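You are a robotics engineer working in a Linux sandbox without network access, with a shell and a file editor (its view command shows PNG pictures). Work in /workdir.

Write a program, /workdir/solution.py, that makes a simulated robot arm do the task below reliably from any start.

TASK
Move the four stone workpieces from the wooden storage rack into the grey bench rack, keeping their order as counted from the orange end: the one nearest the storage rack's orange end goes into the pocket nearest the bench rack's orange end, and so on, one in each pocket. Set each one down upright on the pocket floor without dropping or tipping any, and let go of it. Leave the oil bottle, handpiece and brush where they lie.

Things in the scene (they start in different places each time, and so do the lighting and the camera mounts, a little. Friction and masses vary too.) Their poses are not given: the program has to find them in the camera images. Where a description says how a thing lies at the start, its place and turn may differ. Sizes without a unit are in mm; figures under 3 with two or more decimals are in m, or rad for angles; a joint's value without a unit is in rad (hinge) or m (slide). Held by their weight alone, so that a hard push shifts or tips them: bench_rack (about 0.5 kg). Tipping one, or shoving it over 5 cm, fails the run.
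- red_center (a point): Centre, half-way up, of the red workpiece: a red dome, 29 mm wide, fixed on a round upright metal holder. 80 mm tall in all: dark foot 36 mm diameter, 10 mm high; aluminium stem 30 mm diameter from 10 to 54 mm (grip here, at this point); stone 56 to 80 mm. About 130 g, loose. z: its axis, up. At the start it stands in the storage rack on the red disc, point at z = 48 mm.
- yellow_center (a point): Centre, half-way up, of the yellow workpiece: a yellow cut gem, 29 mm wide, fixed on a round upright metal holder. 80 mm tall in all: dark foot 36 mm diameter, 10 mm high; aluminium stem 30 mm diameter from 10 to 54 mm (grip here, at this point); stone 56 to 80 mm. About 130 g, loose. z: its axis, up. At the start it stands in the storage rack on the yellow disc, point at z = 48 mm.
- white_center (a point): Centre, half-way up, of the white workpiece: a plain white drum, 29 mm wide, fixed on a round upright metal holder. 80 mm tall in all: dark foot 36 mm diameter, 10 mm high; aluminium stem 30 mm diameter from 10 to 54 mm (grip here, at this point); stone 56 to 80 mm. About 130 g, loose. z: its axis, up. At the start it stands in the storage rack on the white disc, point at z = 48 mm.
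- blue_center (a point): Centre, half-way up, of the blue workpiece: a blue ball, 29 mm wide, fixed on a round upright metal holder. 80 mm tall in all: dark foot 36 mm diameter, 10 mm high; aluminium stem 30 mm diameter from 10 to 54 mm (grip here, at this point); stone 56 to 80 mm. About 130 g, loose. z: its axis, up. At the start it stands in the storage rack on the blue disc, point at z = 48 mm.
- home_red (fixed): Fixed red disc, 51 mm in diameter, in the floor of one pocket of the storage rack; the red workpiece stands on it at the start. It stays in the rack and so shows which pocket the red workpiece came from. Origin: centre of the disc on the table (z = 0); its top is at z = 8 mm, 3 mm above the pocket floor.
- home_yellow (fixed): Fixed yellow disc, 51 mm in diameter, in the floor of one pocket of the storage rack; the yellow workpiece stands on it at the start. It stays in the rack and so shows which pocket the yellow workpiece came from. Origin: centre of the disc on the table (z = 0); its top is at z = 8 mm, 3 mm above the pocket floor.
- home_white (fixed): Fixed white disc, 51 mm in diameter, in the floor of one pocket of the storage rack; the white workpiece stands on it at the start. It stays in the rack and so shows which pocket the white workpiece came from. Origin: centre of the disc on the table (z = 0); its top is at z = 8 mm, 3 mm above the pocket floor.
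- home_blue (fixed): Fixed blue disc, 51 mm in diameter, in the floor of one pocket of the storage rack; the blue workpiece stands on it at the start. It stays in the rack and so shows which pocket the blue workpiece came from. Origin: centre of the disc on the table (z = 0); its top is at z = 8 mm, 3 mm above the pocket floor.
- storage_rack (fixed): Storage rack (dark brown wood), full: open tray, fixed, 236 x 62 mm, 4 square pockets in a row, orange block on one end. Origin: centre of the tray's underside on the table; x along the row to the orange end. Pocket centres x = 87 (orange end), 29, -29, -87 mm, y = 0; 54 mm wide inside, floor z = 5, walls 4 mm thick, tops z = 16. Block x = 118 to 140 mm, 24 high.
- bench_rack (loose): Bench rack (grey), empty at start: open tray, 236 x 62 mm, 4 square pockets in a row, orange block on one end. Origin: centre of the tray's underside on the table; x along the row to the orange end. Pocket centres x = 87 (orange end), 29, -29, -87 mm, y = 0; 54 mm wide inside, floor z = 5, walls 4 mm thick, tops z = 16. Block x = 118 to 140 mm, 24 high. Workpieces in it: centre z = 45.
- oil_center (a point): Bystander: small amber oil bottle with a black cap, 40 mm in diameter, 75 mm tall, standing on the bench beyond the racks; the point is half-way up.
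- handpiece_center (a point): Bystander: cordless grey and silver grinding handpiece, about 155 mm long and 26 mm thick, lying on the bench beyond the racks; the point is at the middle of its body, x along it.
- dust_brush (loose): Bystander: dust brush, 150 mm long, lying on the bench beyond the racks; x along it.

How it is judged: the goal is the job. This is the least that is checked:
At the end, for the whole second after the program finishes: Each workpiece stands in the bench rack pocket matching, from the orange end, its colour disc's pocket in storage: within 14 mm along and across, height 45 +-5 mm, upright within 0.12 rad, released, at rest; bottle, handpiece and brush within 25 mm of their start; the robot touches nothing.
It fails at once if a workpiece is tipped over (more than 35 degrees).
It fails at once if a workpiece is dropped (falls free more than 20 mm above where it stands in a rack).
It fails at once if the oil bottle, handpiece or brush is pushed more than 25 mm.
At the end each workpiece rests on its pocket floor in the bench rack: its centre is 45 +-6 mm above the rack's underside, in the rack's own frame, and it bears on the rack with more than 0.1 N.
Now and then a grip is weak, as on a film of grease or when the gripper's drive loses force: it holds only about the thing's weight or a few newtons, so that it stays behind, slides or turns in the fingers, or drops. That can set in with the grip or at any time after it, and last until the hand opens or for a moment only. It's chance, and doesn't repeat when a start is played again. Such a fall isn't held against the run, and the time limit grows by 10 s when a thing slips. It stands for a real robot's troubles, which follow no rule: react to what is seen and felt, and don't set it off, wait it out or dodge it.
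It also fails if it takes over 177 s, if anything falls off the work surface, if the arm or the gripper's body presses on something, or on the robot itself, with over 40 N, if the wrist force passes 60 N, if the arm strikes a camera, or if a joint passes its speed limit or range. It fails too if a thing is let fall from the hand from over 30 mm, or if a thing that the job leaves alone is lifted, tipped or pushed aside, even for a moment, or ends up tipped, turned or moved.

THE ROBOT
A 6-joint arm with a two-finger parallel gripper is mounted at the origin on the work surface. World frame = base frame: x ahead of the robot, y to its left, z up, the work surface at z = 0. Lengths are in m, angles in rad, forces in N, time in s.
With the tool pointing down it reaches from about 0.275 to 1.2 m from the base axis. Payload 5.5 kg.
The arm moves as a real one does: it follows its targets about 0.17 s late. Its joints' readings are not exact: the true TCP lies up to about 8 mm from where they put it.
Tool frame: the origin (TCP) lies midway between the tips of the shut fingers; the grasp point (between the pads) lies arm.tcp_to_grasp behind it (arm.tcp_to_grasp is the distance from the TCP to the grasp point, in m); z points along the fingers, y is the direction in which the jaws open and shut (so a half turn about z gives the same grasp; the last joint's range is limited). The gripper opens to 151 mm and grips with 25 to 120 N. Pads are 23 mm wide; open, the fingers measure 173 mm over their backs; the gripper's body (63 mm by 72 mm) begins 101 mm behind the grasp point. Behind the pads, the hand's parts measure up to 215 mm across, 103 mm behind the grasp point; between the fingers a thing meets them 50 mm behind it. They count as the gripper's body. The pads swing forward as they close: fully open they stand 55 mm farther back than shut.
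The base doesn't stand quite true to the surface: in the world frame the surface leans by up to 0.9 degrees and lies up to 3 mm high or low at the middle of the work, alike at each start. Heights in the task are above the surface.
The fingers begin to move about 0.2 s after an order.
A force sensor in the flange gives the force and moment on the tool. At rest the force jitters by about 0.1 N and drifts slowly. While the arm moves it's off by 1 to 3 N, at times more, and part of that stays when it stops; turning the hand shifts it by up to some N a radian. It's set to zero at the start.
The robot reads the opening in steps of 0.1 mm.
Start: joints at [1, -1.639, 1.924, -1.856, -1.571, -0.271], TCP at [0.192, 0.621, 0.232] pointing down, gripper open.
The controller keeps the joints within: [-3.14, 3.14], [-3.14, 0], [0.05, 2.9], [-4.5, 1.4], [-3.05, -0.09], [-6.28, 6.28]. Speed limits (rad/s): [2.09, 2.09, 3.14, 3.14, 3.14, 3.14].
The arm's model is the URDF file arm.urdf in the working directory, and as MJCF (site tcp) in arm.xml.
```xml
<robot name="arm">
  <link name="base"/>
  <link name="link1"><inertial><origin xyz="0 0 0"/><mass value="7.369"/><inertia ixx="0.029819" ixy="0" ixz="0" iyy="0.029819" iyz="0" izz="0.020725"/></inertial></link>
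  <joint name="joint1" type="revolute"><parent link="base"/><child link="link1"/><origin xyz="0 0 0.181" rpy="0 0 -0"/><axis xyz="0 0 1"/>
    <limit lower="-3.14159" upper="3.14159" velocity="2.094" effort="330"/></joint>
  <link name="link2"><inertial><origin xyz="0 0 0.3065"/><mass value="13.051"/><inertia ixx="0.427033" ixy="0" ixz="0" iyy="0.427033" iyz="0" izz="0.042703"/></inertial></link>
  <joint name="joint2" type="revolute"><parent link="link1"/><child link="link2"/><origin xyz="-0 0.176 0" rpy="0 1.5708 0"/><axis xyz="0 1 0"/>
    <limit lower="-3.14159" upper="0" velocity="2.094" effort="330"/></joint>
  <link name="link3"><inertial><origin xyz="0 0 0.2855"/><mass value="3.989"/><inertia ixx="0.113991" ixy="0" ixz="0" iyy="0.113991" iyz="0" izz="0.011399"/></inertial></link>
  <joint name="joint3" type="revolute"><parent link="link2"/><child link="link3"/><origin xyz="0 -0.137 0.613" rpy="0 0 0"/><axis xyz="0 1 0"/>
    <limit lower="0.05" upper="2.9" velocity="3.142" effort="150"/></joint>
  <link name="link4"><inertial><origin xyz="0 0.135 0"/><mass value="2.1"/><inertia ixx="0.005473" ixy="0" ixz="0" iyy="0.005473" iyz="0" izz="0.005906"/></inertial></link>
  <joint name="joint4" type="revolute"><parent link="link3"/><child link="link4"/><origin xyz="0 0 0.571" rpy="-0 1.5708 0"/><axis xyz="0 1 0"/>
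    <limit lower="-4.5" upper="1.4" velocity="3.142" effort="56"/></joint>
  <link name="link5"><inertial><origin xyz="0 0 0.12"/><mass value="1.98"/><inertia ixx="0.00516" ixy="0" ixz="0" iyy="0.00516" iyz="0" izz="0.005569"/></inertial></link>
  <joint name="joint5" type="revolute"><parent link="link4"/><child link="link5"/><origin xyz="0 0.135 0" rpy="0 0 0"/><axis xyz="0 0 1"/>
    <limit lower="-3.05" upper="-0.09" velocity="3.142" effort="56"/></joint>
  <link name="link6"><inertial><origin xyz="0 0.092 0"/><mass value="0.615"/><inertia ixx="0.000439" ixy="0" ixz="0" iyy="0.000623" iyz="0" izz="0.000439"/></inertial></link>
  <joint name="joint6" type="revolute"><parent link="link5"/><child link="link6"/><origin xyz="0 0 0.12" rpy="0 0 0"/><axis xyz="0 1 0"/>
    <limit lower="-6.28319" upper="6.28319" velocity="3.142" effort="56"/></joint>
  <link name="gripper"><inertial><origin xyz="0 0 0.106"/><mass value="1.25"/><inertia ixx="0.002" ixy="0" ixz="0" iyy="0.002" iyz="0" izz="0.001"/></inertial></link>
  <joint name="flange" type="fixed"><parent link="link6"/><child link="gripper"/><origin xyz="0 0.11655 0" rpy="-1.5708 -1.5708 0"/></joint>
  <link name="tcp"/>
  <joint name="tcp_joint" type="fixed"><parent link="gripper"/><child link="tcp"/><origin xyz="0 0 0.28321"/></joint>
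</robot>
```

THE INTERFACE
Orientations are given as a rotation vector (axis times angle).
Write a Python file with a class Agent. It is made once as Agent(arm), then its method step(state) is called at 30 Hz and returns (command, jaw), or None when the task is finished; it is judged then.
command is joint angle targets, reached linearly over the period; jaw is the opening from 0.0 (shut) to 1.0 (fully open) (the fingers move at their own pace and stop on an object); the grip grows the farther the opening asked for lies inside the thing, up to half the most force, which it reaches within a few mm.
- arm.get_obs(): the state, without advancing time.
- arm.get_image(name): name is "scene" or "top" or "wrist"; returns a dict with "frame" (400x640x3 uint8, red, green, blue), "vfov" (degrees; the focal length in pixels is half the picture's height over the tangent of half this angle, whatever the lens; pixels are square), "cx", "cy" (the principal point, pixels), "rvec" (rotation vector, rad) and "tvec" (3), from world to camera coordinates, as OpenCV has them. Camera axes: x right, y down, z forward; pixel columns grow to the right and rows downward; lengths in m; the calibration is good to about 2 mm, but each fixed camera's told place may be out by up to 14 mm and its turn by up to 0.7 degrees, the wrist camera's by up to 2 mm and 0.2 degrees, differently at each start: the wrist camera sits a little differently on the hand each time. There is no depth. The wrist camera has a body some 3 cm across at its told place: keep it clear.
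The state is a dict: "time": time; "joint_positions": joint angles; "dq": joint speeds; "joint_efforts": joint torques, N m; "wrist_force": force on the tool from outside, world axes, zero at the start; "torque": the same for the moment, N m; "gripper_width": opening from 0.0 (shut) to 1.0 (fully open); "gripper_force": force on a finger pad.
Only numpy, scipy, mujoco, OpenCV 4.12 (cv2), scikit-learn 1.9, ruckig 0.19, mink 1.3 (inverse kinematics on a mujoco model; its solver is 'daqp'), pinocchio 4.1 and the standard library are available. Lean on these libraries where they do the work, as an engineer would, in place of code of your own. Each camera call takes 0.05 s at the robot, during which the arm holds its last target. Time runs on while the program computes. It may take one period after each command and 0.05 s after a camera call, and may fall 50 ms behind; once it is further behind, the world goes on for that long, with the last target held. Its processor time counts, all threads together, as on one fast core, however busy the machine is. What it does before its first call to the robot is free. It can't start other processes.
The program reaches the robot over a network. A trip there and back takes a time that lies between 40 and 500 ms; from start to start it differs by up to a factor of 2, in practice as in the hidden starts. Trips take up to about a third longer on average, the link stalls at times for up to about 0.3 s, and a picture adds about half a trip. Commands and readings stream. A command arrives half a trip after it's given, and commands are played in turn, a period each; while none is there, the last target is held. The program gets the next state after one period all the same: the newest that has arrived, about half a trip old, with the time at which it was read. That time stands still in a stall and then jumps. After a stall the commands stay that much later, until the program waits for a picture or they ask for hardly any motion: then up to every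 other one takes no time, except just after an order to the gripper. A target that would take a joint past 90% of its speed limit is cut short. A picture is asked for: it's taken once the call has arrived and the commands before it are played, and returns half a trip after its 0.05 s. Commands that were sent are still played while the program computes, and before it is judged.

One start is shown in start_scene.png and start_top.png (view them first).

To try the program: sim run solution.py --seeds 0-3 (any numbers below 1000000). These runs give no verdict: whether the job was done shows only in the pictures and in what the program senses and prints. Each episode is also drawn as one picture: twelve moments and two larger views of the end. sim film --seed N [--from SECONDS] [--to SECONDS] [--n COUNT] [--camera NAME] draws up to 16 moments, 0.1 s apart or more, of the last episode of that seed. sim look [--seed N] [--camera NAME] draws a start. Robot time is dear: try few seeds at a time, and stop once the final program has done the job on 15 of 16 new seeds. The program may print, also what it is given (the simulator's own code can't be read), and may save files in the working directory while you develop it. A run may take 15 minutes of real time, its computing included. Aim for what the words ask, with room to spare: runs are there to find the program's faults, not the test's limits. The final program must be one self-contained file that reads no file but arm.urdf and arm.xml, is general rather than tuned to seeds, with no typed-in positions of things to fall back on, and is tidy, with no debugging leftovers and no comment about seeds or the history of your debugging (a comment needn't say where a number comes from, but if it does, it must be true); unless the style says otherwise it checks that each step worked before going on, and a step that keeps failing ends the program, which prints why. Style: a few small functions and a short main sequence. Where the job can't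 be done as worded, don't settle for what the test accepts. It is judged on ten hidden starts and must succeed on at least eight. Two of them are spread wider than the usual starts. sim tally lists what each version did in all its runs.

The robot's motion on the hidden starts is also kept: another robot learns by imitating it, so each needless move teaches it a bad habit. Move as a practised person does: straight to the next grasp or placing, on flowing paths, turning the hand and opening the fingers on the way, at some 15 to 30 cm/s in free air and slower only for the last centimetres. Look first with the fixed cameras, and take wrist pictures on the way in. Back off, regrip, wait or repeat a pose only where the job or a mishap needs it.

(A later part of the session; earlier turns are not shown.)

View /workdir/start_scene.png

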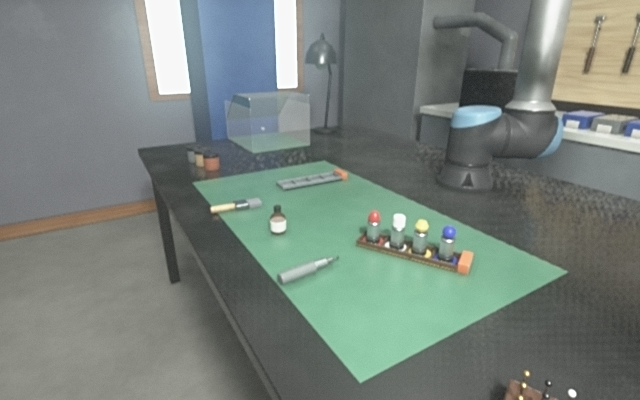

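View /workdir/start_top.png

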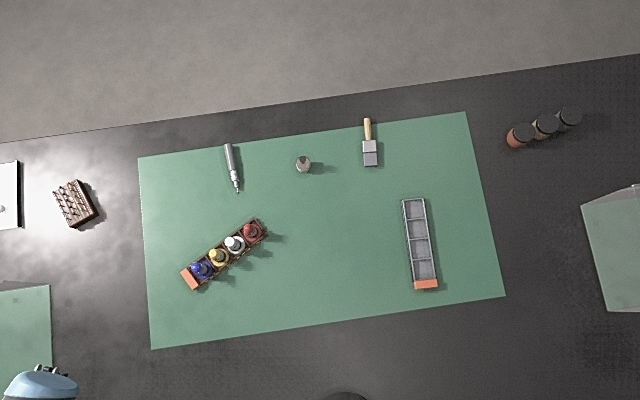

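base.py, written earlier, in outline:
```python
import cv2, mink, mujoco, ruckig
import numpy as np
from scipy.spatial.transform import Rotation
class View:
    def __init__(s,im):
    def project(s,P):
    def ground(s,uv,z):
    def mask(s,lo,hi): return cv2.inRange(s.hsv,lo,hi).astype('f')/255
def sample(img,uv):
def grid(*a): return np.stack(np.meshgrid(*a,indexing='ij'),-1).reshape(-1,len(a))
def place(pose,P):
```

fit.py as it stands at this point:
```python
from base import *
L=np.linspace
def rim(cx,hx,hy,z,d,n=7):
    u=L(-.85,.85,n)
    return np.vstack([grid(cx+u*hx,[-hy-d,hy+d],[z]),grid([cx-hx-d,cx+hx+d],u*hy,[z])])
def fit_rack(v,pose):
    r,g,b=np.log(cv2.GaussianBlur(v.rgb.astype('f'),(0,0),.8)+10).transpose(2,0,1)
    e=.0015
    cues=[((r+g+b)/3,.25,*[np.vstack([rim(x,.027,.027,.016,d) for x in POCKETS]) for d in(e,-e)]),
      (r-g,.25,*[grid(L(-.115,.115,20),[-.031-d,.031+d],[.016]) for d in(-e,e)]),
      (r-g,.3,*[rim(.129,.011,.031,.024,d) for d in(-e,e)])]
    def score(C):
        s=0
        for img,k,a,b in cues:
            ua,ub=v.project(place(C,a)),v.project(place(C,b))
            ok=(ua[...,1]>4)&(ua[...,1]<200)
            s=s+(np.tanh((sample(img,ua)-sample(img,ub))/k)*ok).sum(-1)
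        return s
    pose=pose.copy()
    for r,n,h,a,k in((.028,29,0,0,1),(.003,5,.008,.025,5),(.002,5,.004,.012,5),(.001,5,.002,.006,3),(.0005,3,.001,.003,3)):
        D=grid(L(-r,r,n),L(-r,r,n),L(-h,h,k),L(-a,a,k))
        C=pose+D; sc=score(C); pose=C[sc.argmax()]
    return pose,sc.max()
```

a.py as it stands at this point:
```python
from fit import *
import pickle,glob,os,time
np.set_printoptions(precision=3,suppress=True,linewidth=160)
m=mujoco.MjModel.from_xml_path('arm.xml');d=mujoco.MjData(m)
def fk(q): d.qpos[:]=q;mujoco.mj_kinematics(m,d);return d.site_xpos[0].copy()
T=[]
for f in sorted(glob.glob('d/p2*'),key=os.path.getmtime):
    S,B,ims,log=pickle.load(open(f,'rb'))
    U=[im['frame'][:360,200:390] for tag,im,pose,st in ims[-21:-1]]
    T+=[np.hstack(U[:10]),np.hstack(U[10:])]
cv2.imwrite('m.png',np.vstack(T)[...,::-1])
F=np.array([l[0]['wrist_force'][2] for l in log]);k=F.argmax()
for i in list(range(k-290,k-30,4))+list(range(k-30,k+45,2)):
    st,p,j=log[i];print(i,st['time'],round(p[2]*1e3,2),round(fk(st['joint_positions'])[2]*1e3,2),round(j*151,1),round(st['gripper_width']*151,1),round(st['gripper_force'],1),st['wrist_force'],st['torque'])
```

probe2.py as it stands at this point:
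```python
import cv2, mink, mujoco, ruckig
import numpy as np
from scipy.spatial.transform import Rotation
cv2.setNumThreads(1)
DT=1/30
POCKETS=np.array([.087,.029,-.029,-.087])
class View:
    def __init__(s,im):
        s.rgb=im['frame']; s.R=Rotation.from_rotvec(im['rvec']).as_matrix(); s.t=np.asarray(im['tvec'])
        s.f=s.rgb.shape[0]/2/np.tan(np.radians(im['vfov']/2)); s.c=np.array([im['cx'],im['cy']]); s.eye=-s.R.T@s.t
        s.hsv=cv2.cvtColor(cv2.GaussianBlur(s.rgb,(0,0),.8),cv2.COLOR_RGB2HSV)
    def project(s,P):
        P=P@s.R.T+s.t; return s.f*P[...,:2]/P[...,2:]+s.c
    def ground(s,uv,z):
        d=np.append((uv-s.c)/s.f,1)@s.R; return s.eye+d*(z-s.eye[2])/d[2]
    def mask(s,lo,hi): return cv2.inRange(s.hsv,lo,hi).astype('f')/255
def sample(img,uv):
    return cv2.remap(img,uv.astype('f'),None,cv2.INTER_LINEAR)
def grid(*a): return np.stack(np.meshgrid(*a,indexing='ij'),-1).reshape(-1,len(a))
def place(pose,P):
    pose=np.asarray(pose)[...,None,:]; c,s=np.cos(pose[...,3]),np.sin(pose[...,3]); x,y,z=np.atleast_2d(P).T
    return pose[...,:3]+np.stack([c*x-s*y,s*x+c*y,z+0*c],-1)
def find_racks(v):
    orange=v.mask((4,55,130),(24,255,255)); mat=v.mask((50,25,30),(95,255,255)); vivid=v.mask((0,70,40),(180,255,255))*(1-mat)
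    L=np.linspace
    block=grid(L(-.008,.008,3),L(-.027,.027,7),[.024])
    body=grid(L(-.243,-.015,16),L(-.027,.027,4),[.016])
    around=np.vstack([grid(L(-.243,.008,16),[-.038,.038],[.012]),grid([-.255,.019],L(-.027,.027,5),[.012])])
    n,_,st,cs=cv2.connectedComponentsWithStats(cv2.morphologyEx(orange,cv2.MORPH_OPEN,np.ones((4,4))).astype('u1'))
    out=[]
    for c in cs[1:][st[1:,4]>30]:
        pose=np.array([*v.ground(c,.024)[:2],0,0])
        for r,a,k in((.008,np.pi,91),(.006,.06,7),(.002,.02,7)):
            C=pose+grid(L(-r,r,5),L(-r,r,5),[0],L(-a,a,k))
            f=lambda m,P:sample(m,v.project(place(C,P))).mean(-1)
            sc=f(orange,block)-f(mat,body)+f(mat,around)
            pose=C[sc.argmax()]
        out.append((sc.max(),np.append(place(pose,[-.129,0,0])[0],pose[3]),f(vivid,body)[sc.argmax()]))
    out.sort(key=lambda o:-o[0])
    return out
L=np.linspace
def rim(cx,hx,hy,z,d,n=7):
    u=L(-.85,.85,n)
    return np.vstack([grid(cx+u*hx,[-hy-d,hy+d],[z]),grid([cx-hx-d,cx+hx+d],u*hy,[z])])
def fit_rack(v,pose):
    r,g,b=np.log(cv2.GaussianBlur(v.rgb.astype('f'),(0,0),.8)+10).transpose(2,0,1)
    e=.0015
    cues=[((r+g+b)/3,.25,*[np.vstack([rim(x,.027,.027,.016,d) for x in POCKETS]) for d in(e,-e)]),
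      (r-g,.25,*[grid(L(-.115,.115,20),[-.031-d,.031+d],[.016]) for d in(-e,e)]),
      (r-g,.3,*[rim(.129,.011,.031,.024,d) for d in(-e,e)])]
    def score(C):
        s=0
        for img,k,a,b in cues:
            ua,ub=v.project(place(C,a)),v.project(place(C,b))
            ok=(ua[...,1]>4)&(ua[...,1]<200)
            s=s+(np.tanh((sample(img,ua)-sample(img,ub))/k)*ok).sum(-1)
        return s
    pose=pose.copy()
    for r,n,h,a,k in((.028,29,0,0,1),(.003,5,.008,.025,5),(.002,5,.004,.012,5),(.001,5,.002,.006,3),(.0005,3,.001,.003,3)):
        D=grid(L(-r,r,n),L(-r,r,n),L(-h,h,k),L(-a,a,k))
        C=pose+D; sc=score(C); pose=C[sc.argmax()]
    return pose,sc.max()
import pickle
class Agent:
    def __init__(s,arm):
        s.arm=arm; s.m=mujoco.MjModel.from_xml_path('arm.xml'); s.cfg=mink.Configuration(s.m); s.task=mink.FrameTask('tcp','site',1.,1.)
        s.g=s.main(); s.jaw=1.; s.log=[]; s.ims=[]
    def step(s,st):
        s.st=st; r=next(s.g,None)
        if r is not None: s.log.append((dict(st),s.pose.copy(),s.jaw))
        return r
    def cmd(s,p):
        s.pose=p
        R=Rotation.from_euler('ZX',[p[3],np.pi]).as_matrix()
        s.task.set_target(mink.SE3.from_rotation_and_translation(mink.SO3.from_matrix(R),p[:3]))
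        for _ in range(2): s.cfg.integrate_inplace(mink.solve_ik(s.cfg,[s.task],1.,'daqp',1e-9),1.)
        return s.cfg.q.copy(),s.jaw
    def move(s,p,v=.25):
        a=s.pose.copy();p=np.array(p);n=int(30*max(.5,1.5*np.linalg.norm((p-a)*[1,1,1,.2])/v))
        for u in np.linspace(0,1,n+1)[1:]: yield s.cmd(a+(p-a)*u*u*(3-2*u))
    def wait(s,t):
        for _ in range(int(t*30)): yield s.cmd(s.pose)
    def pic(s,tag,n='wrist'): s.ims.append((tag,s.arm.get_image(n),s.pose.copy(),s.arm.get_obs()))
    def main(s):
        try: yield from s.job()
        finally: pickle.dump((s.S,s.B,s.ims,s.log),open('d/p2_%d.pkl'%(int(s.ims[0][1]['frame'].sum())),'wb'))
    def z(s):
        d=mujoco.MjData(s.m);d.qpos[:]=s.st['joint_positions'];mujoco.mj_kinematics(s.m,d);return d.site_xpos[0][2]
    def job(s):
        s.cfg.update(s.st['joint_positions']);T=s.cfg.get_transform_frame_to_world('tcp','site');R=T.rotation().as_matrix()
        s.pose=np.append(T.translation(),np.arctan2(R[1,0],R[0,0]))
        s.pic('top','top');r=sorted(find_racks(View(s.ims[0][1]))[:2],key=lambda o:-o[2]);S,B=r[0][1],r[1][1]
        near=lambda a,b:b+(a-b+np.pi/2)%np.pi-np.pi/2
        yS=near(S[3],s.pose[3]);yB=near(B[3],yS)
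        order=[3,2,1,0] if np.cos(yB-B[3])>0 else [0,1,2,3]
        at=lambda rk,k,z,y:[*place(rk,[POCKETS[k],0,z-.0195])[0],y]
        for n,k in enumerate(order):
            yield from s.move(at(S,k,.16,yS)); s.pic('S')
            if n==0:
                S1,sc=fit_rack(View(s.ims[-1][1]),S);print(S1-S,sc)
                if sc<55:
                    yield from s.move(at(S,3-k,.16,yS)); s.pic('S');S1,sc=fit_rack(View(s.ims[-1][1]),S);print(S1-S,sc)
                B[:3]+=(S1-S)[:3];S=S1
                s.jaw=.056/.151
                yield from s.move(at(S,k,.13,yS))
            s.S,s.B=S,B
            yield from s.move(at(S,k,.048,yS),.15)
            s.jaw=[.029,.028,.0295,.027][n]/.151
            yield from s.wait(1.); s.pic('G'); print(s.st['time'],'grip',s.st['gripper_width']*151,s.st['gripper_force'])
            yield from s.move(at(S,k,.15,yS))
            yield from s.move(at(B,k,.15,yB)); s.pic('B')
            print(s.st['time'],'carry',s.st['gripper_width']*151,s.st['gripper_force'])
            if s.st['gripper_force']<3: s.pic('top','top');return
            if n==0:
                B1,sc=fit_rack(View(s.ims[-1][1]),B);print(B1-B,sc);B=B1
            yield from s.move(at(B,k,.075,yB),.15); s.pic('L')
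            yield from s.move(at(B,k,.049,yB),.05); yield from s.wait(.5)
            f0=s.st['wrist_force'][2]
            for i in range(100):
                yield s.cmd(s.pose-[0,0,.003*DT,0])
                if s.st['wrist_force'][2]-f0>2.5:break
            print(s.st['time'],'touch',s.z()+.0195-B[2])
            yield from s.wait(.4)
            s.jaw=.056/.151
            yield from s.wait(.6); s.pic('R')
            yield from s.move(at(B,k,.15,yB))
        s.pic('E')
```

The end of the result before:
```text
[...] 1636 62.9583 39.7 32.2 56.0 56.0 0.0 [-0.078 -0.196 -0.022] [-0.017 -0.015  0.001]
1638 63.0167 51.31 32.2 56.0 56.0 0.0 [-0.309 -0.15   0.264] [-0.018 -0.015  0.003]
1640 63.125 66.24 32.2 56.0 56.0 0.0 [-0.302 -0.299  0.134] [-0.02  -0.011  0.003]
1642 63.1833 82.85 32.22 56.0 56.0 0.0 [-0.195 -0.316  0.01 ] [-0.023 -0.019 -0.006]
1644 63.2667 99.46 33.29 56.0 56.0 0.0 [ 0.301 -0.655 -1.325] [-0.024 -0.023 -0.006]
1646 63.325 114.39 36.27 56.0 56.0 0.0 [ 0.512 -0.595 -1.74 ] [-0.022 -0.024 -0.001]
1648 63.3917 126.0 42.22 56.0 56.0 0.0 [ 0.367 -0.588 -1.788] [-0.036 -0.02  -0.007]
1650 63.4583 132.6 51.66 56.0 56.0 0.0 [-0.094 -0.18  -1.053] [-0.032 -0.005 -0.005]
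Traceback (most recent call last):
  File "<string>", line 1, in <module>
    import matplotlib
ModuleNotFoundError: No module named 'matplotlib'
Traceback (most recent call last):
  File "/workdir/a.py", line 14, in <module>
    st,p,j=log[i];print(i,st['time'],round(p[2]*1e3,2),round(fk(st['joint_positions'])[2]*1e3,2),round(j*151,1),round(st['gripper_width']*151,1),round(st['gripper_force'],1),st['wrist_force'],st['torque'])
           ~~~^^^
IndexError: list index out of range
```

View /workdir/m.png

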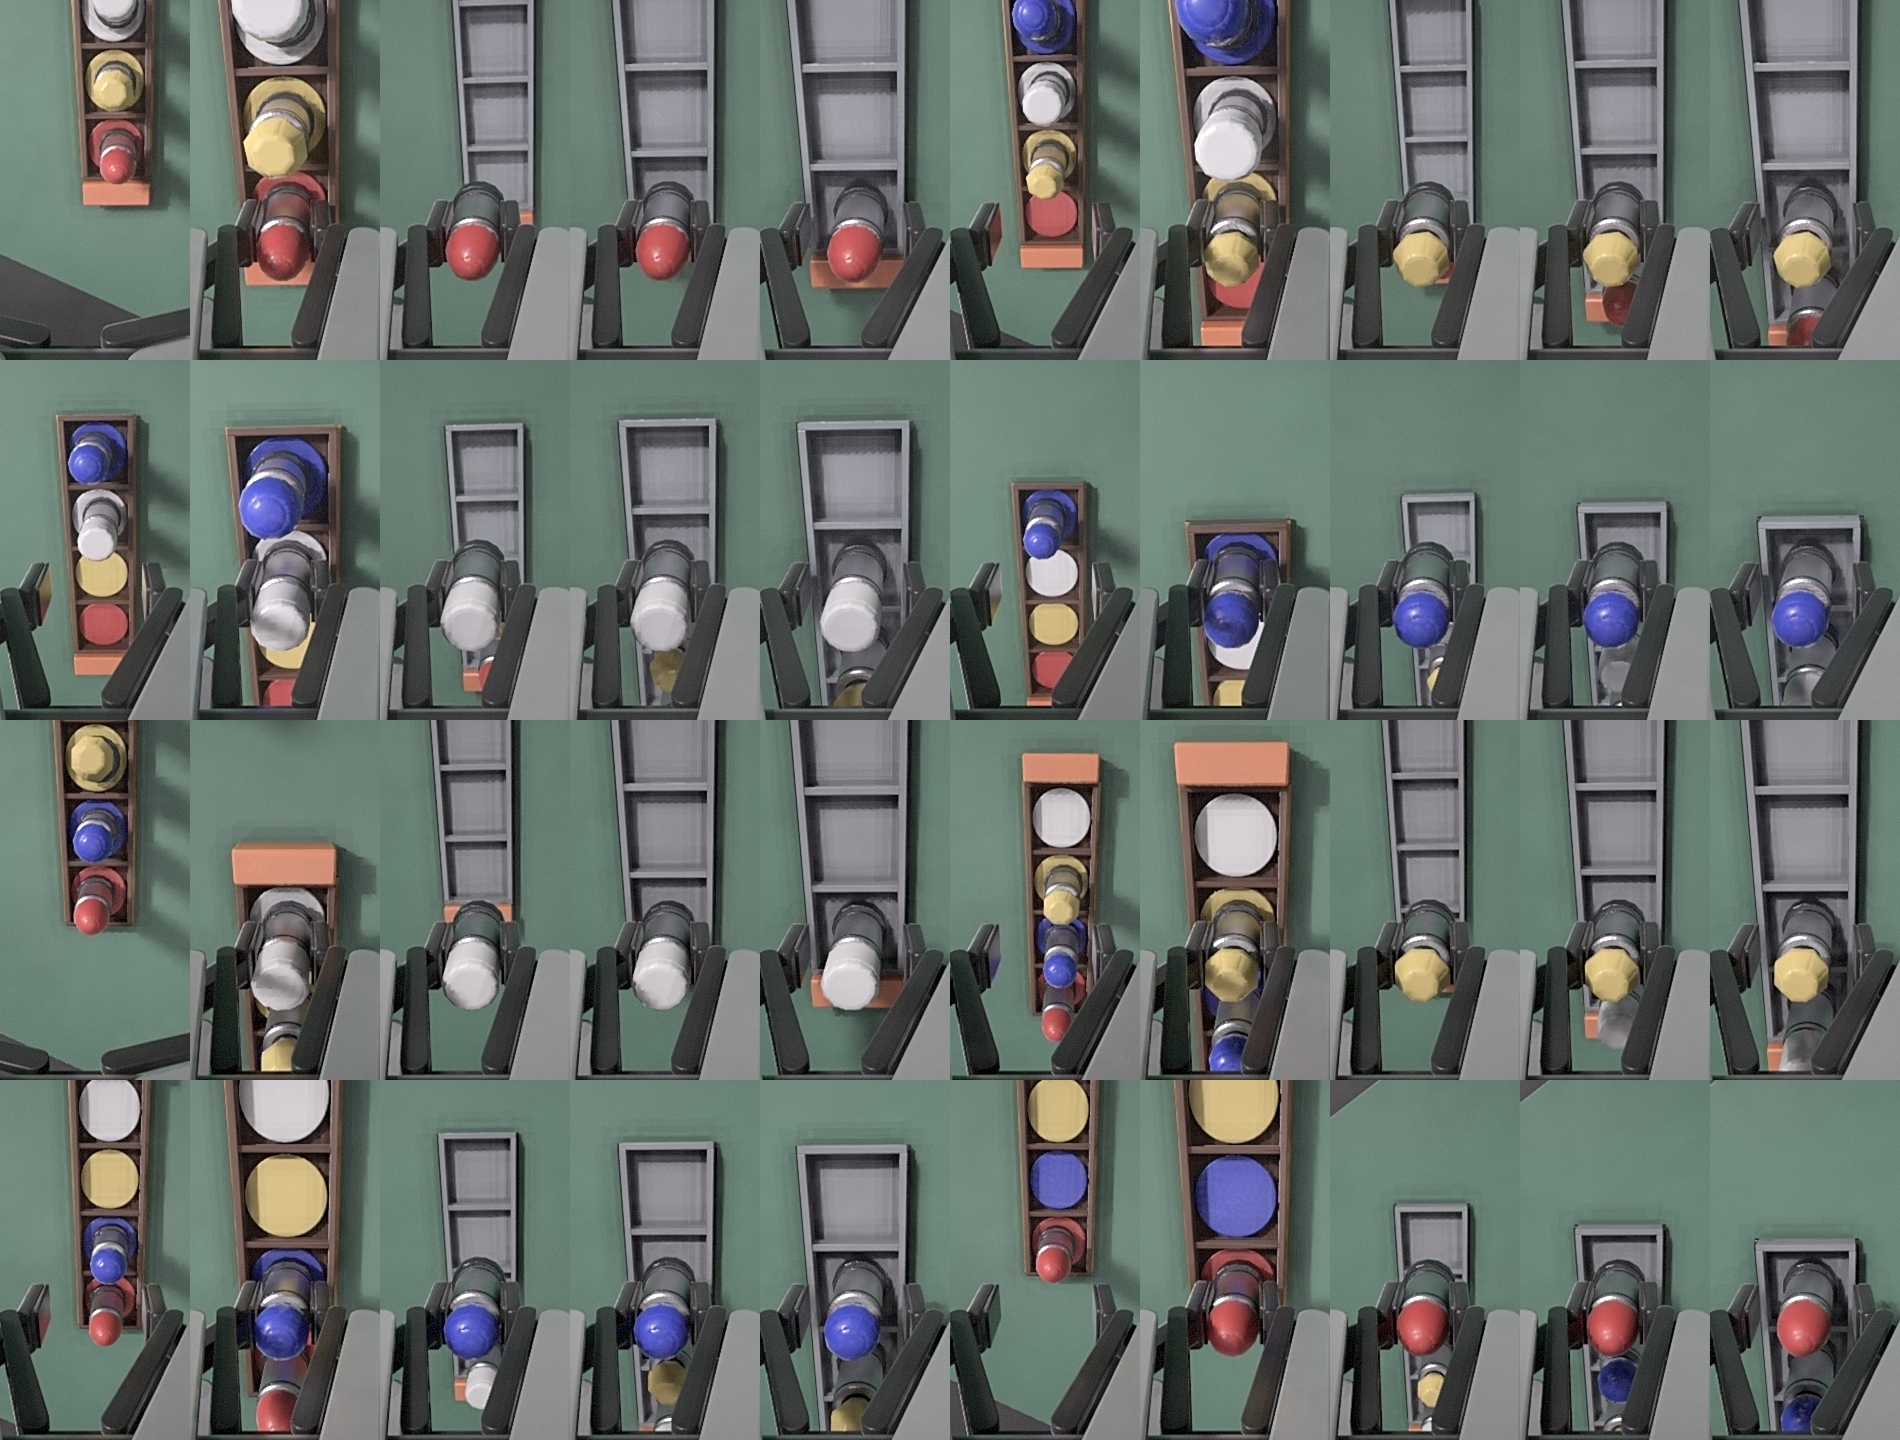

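```bash
cd /workdir; cat > fit.py <<'E'
from base import *
from scipy.optimize import minimize
L=np.linspace
def rim(cx,hx,hy,z,d,n=9):
    u=L(-.88,.88,n)
    return np.vstack([grid(cx+u*hx,[-hy-d,hy+d],[z]),grid([cx-hx-d,cx+hx+d],u*hy,[z])])
def fit_rack(v,pose,clear,w=(1,1,1),e=.001,k0=.4):
    r,g,b=np.log(cv2.GaussianBlur(v.rgb.astype('f'),(0,0),.8)+LOG).transpose(2,0,1)*(100+LOG)/110
    cues=[((r+g+b)/3,k0,*[np.vstack([rim(x,.027,.027,.016,d) for x in POCKETS]) for d in(e,-e)]),
      (r-g,k0,*[np.vstack([grid(L(-.115,.115,30),[-.031-d,.031+d],[.016]),grid([-.118-d],L(-.028,.028,9),[.016])]) for d in(-e,e)]),
      (r-g,k0,*[rim(.129,.011,.031,.024,d) for d in(-e,e)])]
    def score(C):
        s=0
        for (img,k,a,b),ww in zip(cues,w):
            ua,ub=v.project(place(C,a)),v.project(place(C,b))
            s=s+ww*(np.tanh((sample(img,ua)-sample(img,ub))/k)*sample(clear,ua)).sum(-1)
        return s
    pose=pose.copy()
    rng=np.random.default_rng(0);cov=np.diag([.002,.002,.005,.012])**2
    for i in range(12):
        C=rng.multivariate_normal(pose,cov,150);sc=score(C);E=C[np.argsort(-sc)[:20]];cov=(E-pose).T@(E-pose)/20;pose=E.mean(0)
    return pose,sc.max()
LOG=10
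E
cat > a.py <<'E'
import fit
from fit import *
import pickle,glob,os,time
np.set_printoptions(precision=1,suppress=True,linewidth=200,sign=' ',floatmode='fixed')
for f in sorted(glob.glob('d/p2*'),key=os.path.getmtime):
    S,B,ims,log=pickle.load(open(f,'rb'));print(S*1e3,B*1e3)
    for T in 'SGBLR':
      for tag,im,pose,st in ims:
        if tag!=T: continue
        v=View(im);p0=S if tag in 'SG' else B
        clear=np.zeros((400,640),'f');clear[3:200 if tag=='S' else 178,3:-3]=1
        if tag=='S':clear[3:330,250:325]=1;clear[3:260,250:345]=1
        print(tag,end=' ')
        for fit.LOG,w in((10,(1,1,1)),(300,(1,1,1)),(300,(1,.01,.01))):
            t=time.time();p,sc=fit_rack(v,p0,clear,w);print(' '.join('%5.1f'%x for x in (p-p0)*1e3),'%3d'%sc,end=' | ')
        print(round(time.time()-t,3))
E
python a.py
```

```text
[  524.0   276.7     1.0 -2624.2] [  515.7  -120.6    -4.0 -2023.2]
S  -0.6  -0.4  -0.8  -0.1  74 |  -0.6  -0.3  -1.1   0.3  73 |  -0.6  -0.4  -3.6   1.4  55 | 0.045
S  -0.0  -0.6  -0.7   2.8  96 |  -0.1  -0.6  -0.8   2.9  92 |  -0.1  -0.6  -1.1   2.7  70 | 0.044
S   0.2  -0.9  -0.6   1.9  94 |   0.2  -0.8  -0.6   3.0  88 |   0.2  -1.0  -0.9   3.6  67 | 0.042
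S  -0.4  -1.6  -2.6   3.6  67 |  -0.3  -1.4  -2.3   2.7  60 |  -0.6  -1.7  -3.1   3.7  49 | 0.043
G  -0.5  -0.4   1.1   1.8  55 |  -0.6  -0.4   1.0   2.2  51 |  -0.5  -0.4   0.6  -0.0  44 | 0.042
G  -0.1  -0.6   1.8   4.4  51 |  -0.2  -0.6   1.6   4.8  47 |  -0.4  -0.5   0.7   1.5  40 | 0.044
G  -0.9   0.1  -0.7  -8.1  37 |  -0.9   0.1  -0.8  -7.3  35 |  -1.2  -0.3  -2.1  -6.9  26 | 0.042
G  -1.5  -0.1   1.0 -10.7  12 |  -1.4  -0.2   1.1 -10.6  11 |  -1.7  -0.3   0.2 -10.5   9 | 0.042
B   0.5   0.3   3.9 -11.3  67 |   0.4   0.5   2.9 -10.4  69 |   0.2   0.2   0.8  -4.4  66 | 0.048
B   1.7   1.2   8.3 -10.5  61 |   1.6   1.3   7.6 -10.7  62 |   1.2   0.9   3.4 -14.4  59 | 0.045
B   2.1   1.5   6.7 -14.5  47 |   2.1   1.5   6.1 -13.1  47 |   2.1   1.1   4.9 -10.8  43 | 0.045
B   3.6   1.8  10.7  -8.9  18 |   0.3   2.3   4.6 -37.2  19 |   0.1   1.4   1.6 -35.3  17 | 0.045
L   0.9   1.1   7.1 -10.0  57 |   0.6   1.1   6.0  -7.5  58 |   0.6   1.0   5.2  -7.0  55 | 0.047
L   1.6   1.2   7.1  -9.5  57 |   1.3   1.3   6.0 -11.4  58 |   1.3   1.1   4.7 -12.3  54 | 0.044
L   2.5   1.5   7.5  -9.6  45 |   2.1   1.5   6.1 -10.5  45 |   2.0   1.2   4.8  -9.4  40 | 0.044
L   3.3   1.6   9.2 -10.4  15 |   3.0   1.9   9.1 -12.3  15 |   2.8   1.1   6.3 -11.0  14 | 0.043
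R   0.8   1.2   6.6  -8.7  53 |   0.7   1.2   6.2  -9.2  54 |   0.7   1.1   5.7 -10.0  51 | 0.042
R   1.7   1.4   6.8 -10.2  53 |   1.7   1.4   6.7  -8.6  54 |   1.7   1.3   6.0  -8.6  51 | 0.043
R   2.2   1.8   7.0 -14.7  42 |   2.1   1.8   6.6 -14.7  42 |   1.9   1.6   5.4 -16.1  37 | 0.044
R   5.2   1.1   9.4   6.8  11 |   2.8   2.1   9.1 -14.6  11 |   2.0   1.0   4.9 -14.5  10 | 0.041
[ 562.2 -190.7    8.0  519.2] [  585.9   297.7     3.0 -2128.0]
S   2.8   1.2  -0.3   3.5  90 |   2.2   1.0  -1.5   4.9  87 |   2.0   0.9  -2.4   6.8  60 | 0.042
S  -0.4   0.1  -2.8   2.8  90 |  -0.5   0.1  -2.8   4.6  81 |  -0.7   0.1  -4.3   4.3  71 | 0.047
S   1.7   1.0  -0.3   3.5 106 |   1.6   1.1  -0.4   4.3  99 |   2.0   1.3   0.1   4.9  70 | 0.043
S   0.2   0.4  -3.1   4.7 108 |   0.1   0.4  -2.5   4.2  98 |  -0.1   0.3  -4.1   4.0  87 | 0.044
S  -0.5   0.3  -2.7   5.0  86 |  -0.5   0.3  -2.0   4.5  80 |  -0.7   0.2  -4.6   3.6  70 | 0.041
G   4.1   2.8   4.6  -4.0  28 |   3.0   2.3   0.8  -1.1  30 |   1.3   1.2  -6.1   5.7  12 | 0.044
G   0.4   0.9  -0.8  -1.7  56 |   0.2   0.7  -1.9   1.0  61 |   0.3   0.4  -3.6   5.2  31 | 0.042
G  -0.0   0.5  -1.8   4.3  62 |  -0.1   0.5  -1.9   3.9  61 |  -0.2   0.5  -2.8   2.3  53 | 0.041
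G  -0.8   0.3  -4.8   2.4  63 |  -0.9   0.3  -4.5   3.8  62 |  -0.9   0.2  -5.0   4.7  56 | 0.04
B  -0.4  -0.5   3.7   0.8  62 |  -0.6  -0.4   2.7   1.2  62 |  -0.7  -0.4   0.9   1.1  58 | 0.041
B   0.3  -0.3   6.1   2.1  61 |  -0.1  -0.1   3.8   1.4  60 |  -0.2  -0.2   1.1   1.8  56 | 0.041
B   0.4  -0.1   5.8   0.7  49 |  -0.0  -0.0   3.2   0.9  48 |  -0.2  -0.5  -0.1   3.3  43 | 0.041
B   1.9   0.2   9.9   7.7  21 |   0.2   0.3   5.5  -1.7  21 |  -0.2  -0.5   2.5  -1.0  18 | 0.042
L  -0.2  -0.2   3.9   1.8  57 |  -0.5  -0.1   1.7  -2.2  58 |  -0.5  -0.3   0.9  -2.4  54 | 0.04
L   0.1  -0.1   4.2   5.4  57 |   0.0  -0.0   3.8   4.4  58 |   0.0  -0.2   2.4   4.4  54 | 0.041
L   0.4   0.1   4.4   1.4  45 |   0.3   0.1   3.4   3.5  45 |   0.2  -0.3   1.8   4.3  39 | 0.044
L   1.3   0.5   8.3   1.7  15 |   0.3   0.5   6.6  -3.3  15 |  -0.1  -0.6   2.9  -0.1  13 | 0.041
R  -0.4  -0.1   3.0   3.0  52 |  -0.6  -0.0   2.3   3.9  53 |  -0.9  -0.4   0.2   9.0  50 | 0.04
R  -0.1   0.0   3.6   0.5  53 |  -0.3   0.1   2.9   0.5  54 |  -0.2   0.0   2.0   0.6  50 | 0.042
R  -0.1   0.3   3.0  -1.8  43 |  -0.3   0.3   2.7  -2.2  44 |  -0.5   0.0   1.3  -2.9  38 | 0.042
R   0.3   0.5   6.5  -5.9  12 |   0.2   0.7   7.0  -6.8  11 |  -1.1  -0.0   2.7  -9.2  10 | 0.041
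```

```bash
cd /workdir; cat > a.py <<'E'
from fit import *
import pickle,glob,os,time
T=[]
for f in sorted(glob.glob('d/p2*'),key=os.path.getmtime):
    S,B,ims,log=pickle.load(open(f,'rb'))
    T.append(np.hstack([im['frame'][165:295,245:340] for tag,im,pose,st in ims if tag==('R' if T else 'B')]))
cv2.imwrite('m.png',cv2.resize(np.vstack(T)[...,::-1],None,fx=4,fy=4,interpolation=cv2.INTER_CUBIC))
E
python a.py
python - <<'E'
s=open('/workdir/probe2.py').read()
a=s.index("            yield from s.move(at(B,k,.15,yB)); s.pic('B')");b=s.index("        s.pic('E')")
s=s[:a]+'''            p0=s.pose.copy();p1=np.array(at(B,k,.15,yB));lost=None
            for c in s.move(p1):
                if np.linalg.norm((s.pose-p0)[:2])>[.25,.5,.9,.04][n]*np.linalg.norm((p1-p0)[:2]): s.jaw=.0305/.151
                if lost is None and s.st['gripper_force']<1:
                    d=mujoco.MjData(s.m);d.qpos[:]=s.st['joint_positions'];mujoco.mj_kinematics(s.m,d);lost=d.site_xpos[0].copy()
                yield c
            yield from s.wait(.6)
            if lost is None: lost=s.pose.copy()
            s.jaw=1.
            yield from s.move([*lost[:2],.15,s.pose[3]]);s.pic('D%d'%k)
            yield from s.move(s.pose+[-.08*np.sin(s.pose[3]),.08*np.cos(s.pose[3]),0,0]);s.pic('D%d'%k)
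            s.jaw=.056/.151
            pickle.dump((s.S,s.B,s.ims,s.log),open('d/p2_%d.pkl'%(int(s.ims[0][1]['frame'].sum())),'wb'))
'''+s[b:]
s=s.replace('d/p2_','d/p3_').replace("[.029,.028,.0295,.027][n]",".0285")
open('/workdir/probe3.py','w').write(s)
E
sim run probe3.py --seeds 5
```

View /workdir/m.png

```text
seed 5: ran (54.17 s, 0.07 s of it while the program computed)
  peaks (forces smoothed over 0.04 s; joint_speed as a share of its limit): {'wrist_N': 7.91, 'joint_speed': 0.41}
  printed:
    [ 0.01   -0.0005  0.001   0.006 ] 73.10268
    9.1 grip 29.142599469496027 21.200843453407288
    21.3333 grip 29.142599469496027 21.204318702220917
    32.9833 grip 29.142599469496027 21.1337211728096
    44.625 grip 29.142599469496027 21.050597727298737
seed 5 drawn, picture: /workdir/pics/film_18_5.png
1 run
```

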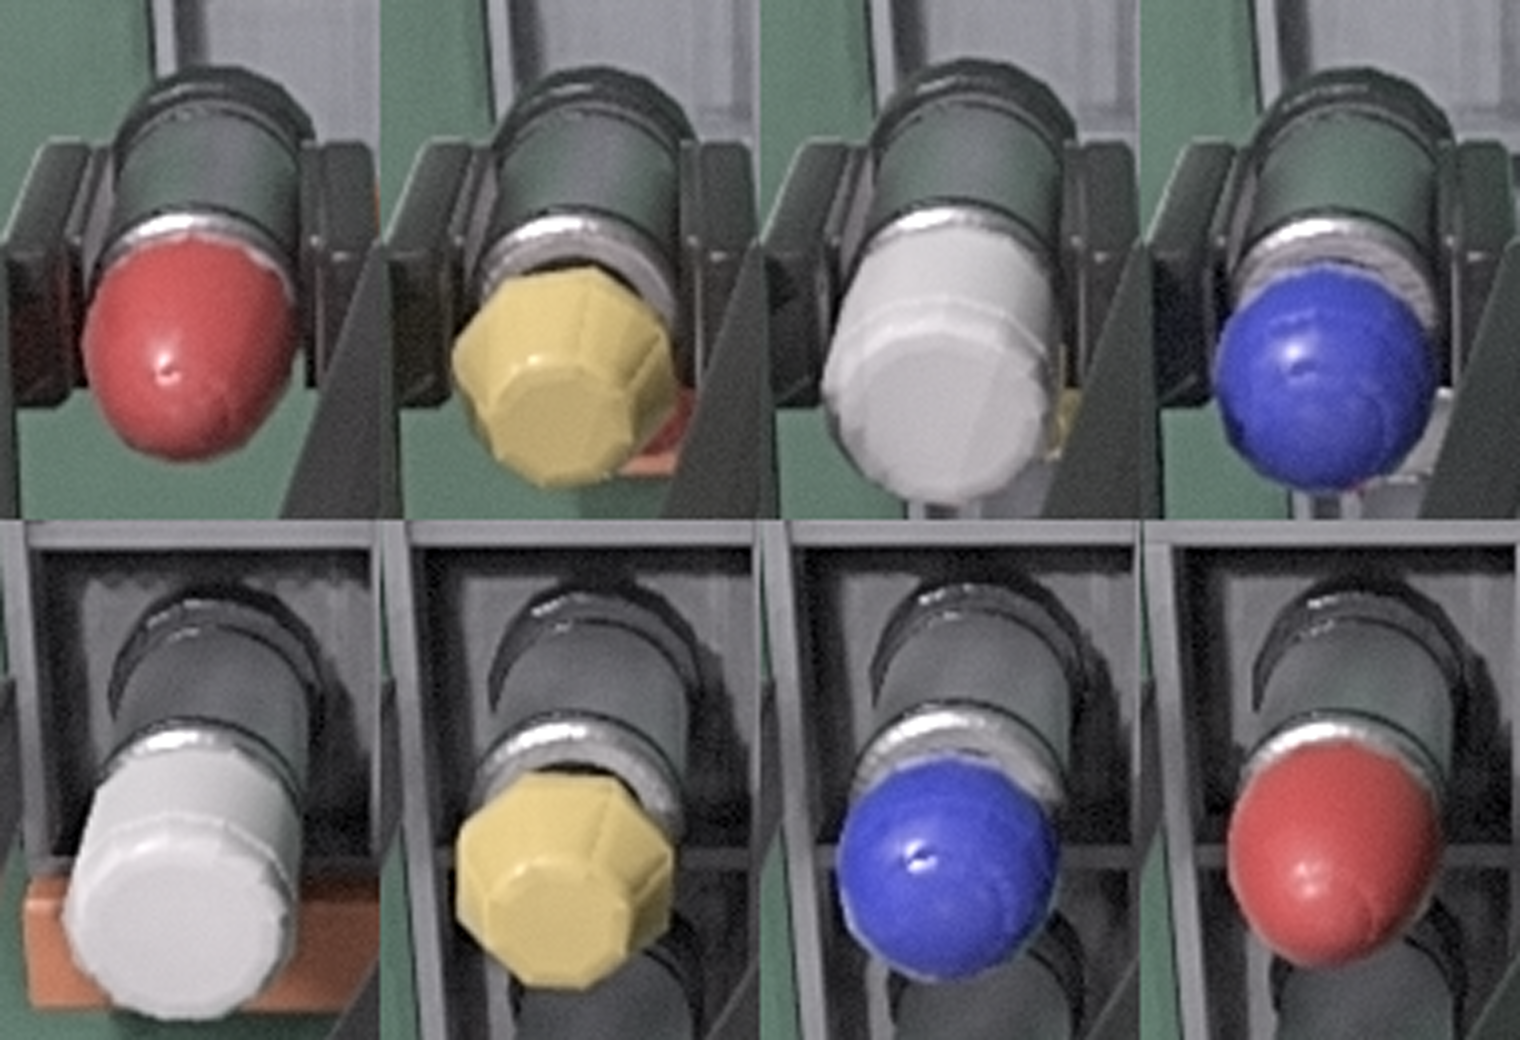

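```bash
cd /workdir; cat > a.py <<'E'
from fit import *
import pickle,glob,os,time
for f in sorted(glob.glob('d/p3*'),key=os.path.getmtime):
    S,B,ims,log=pickle.load(open(f,'rb'))
    T=[im['frame'] for tag,im,pose,st in ims if tag[0]=='D']
cv2.imwrite('m.png',np.vstack([np.hstack(T[k:k+2]) for k in range(0,8,2)])[...,::-1])
E
python a.py
```

View /workdir/m.png

View /workdir/pics/film_18_5.png

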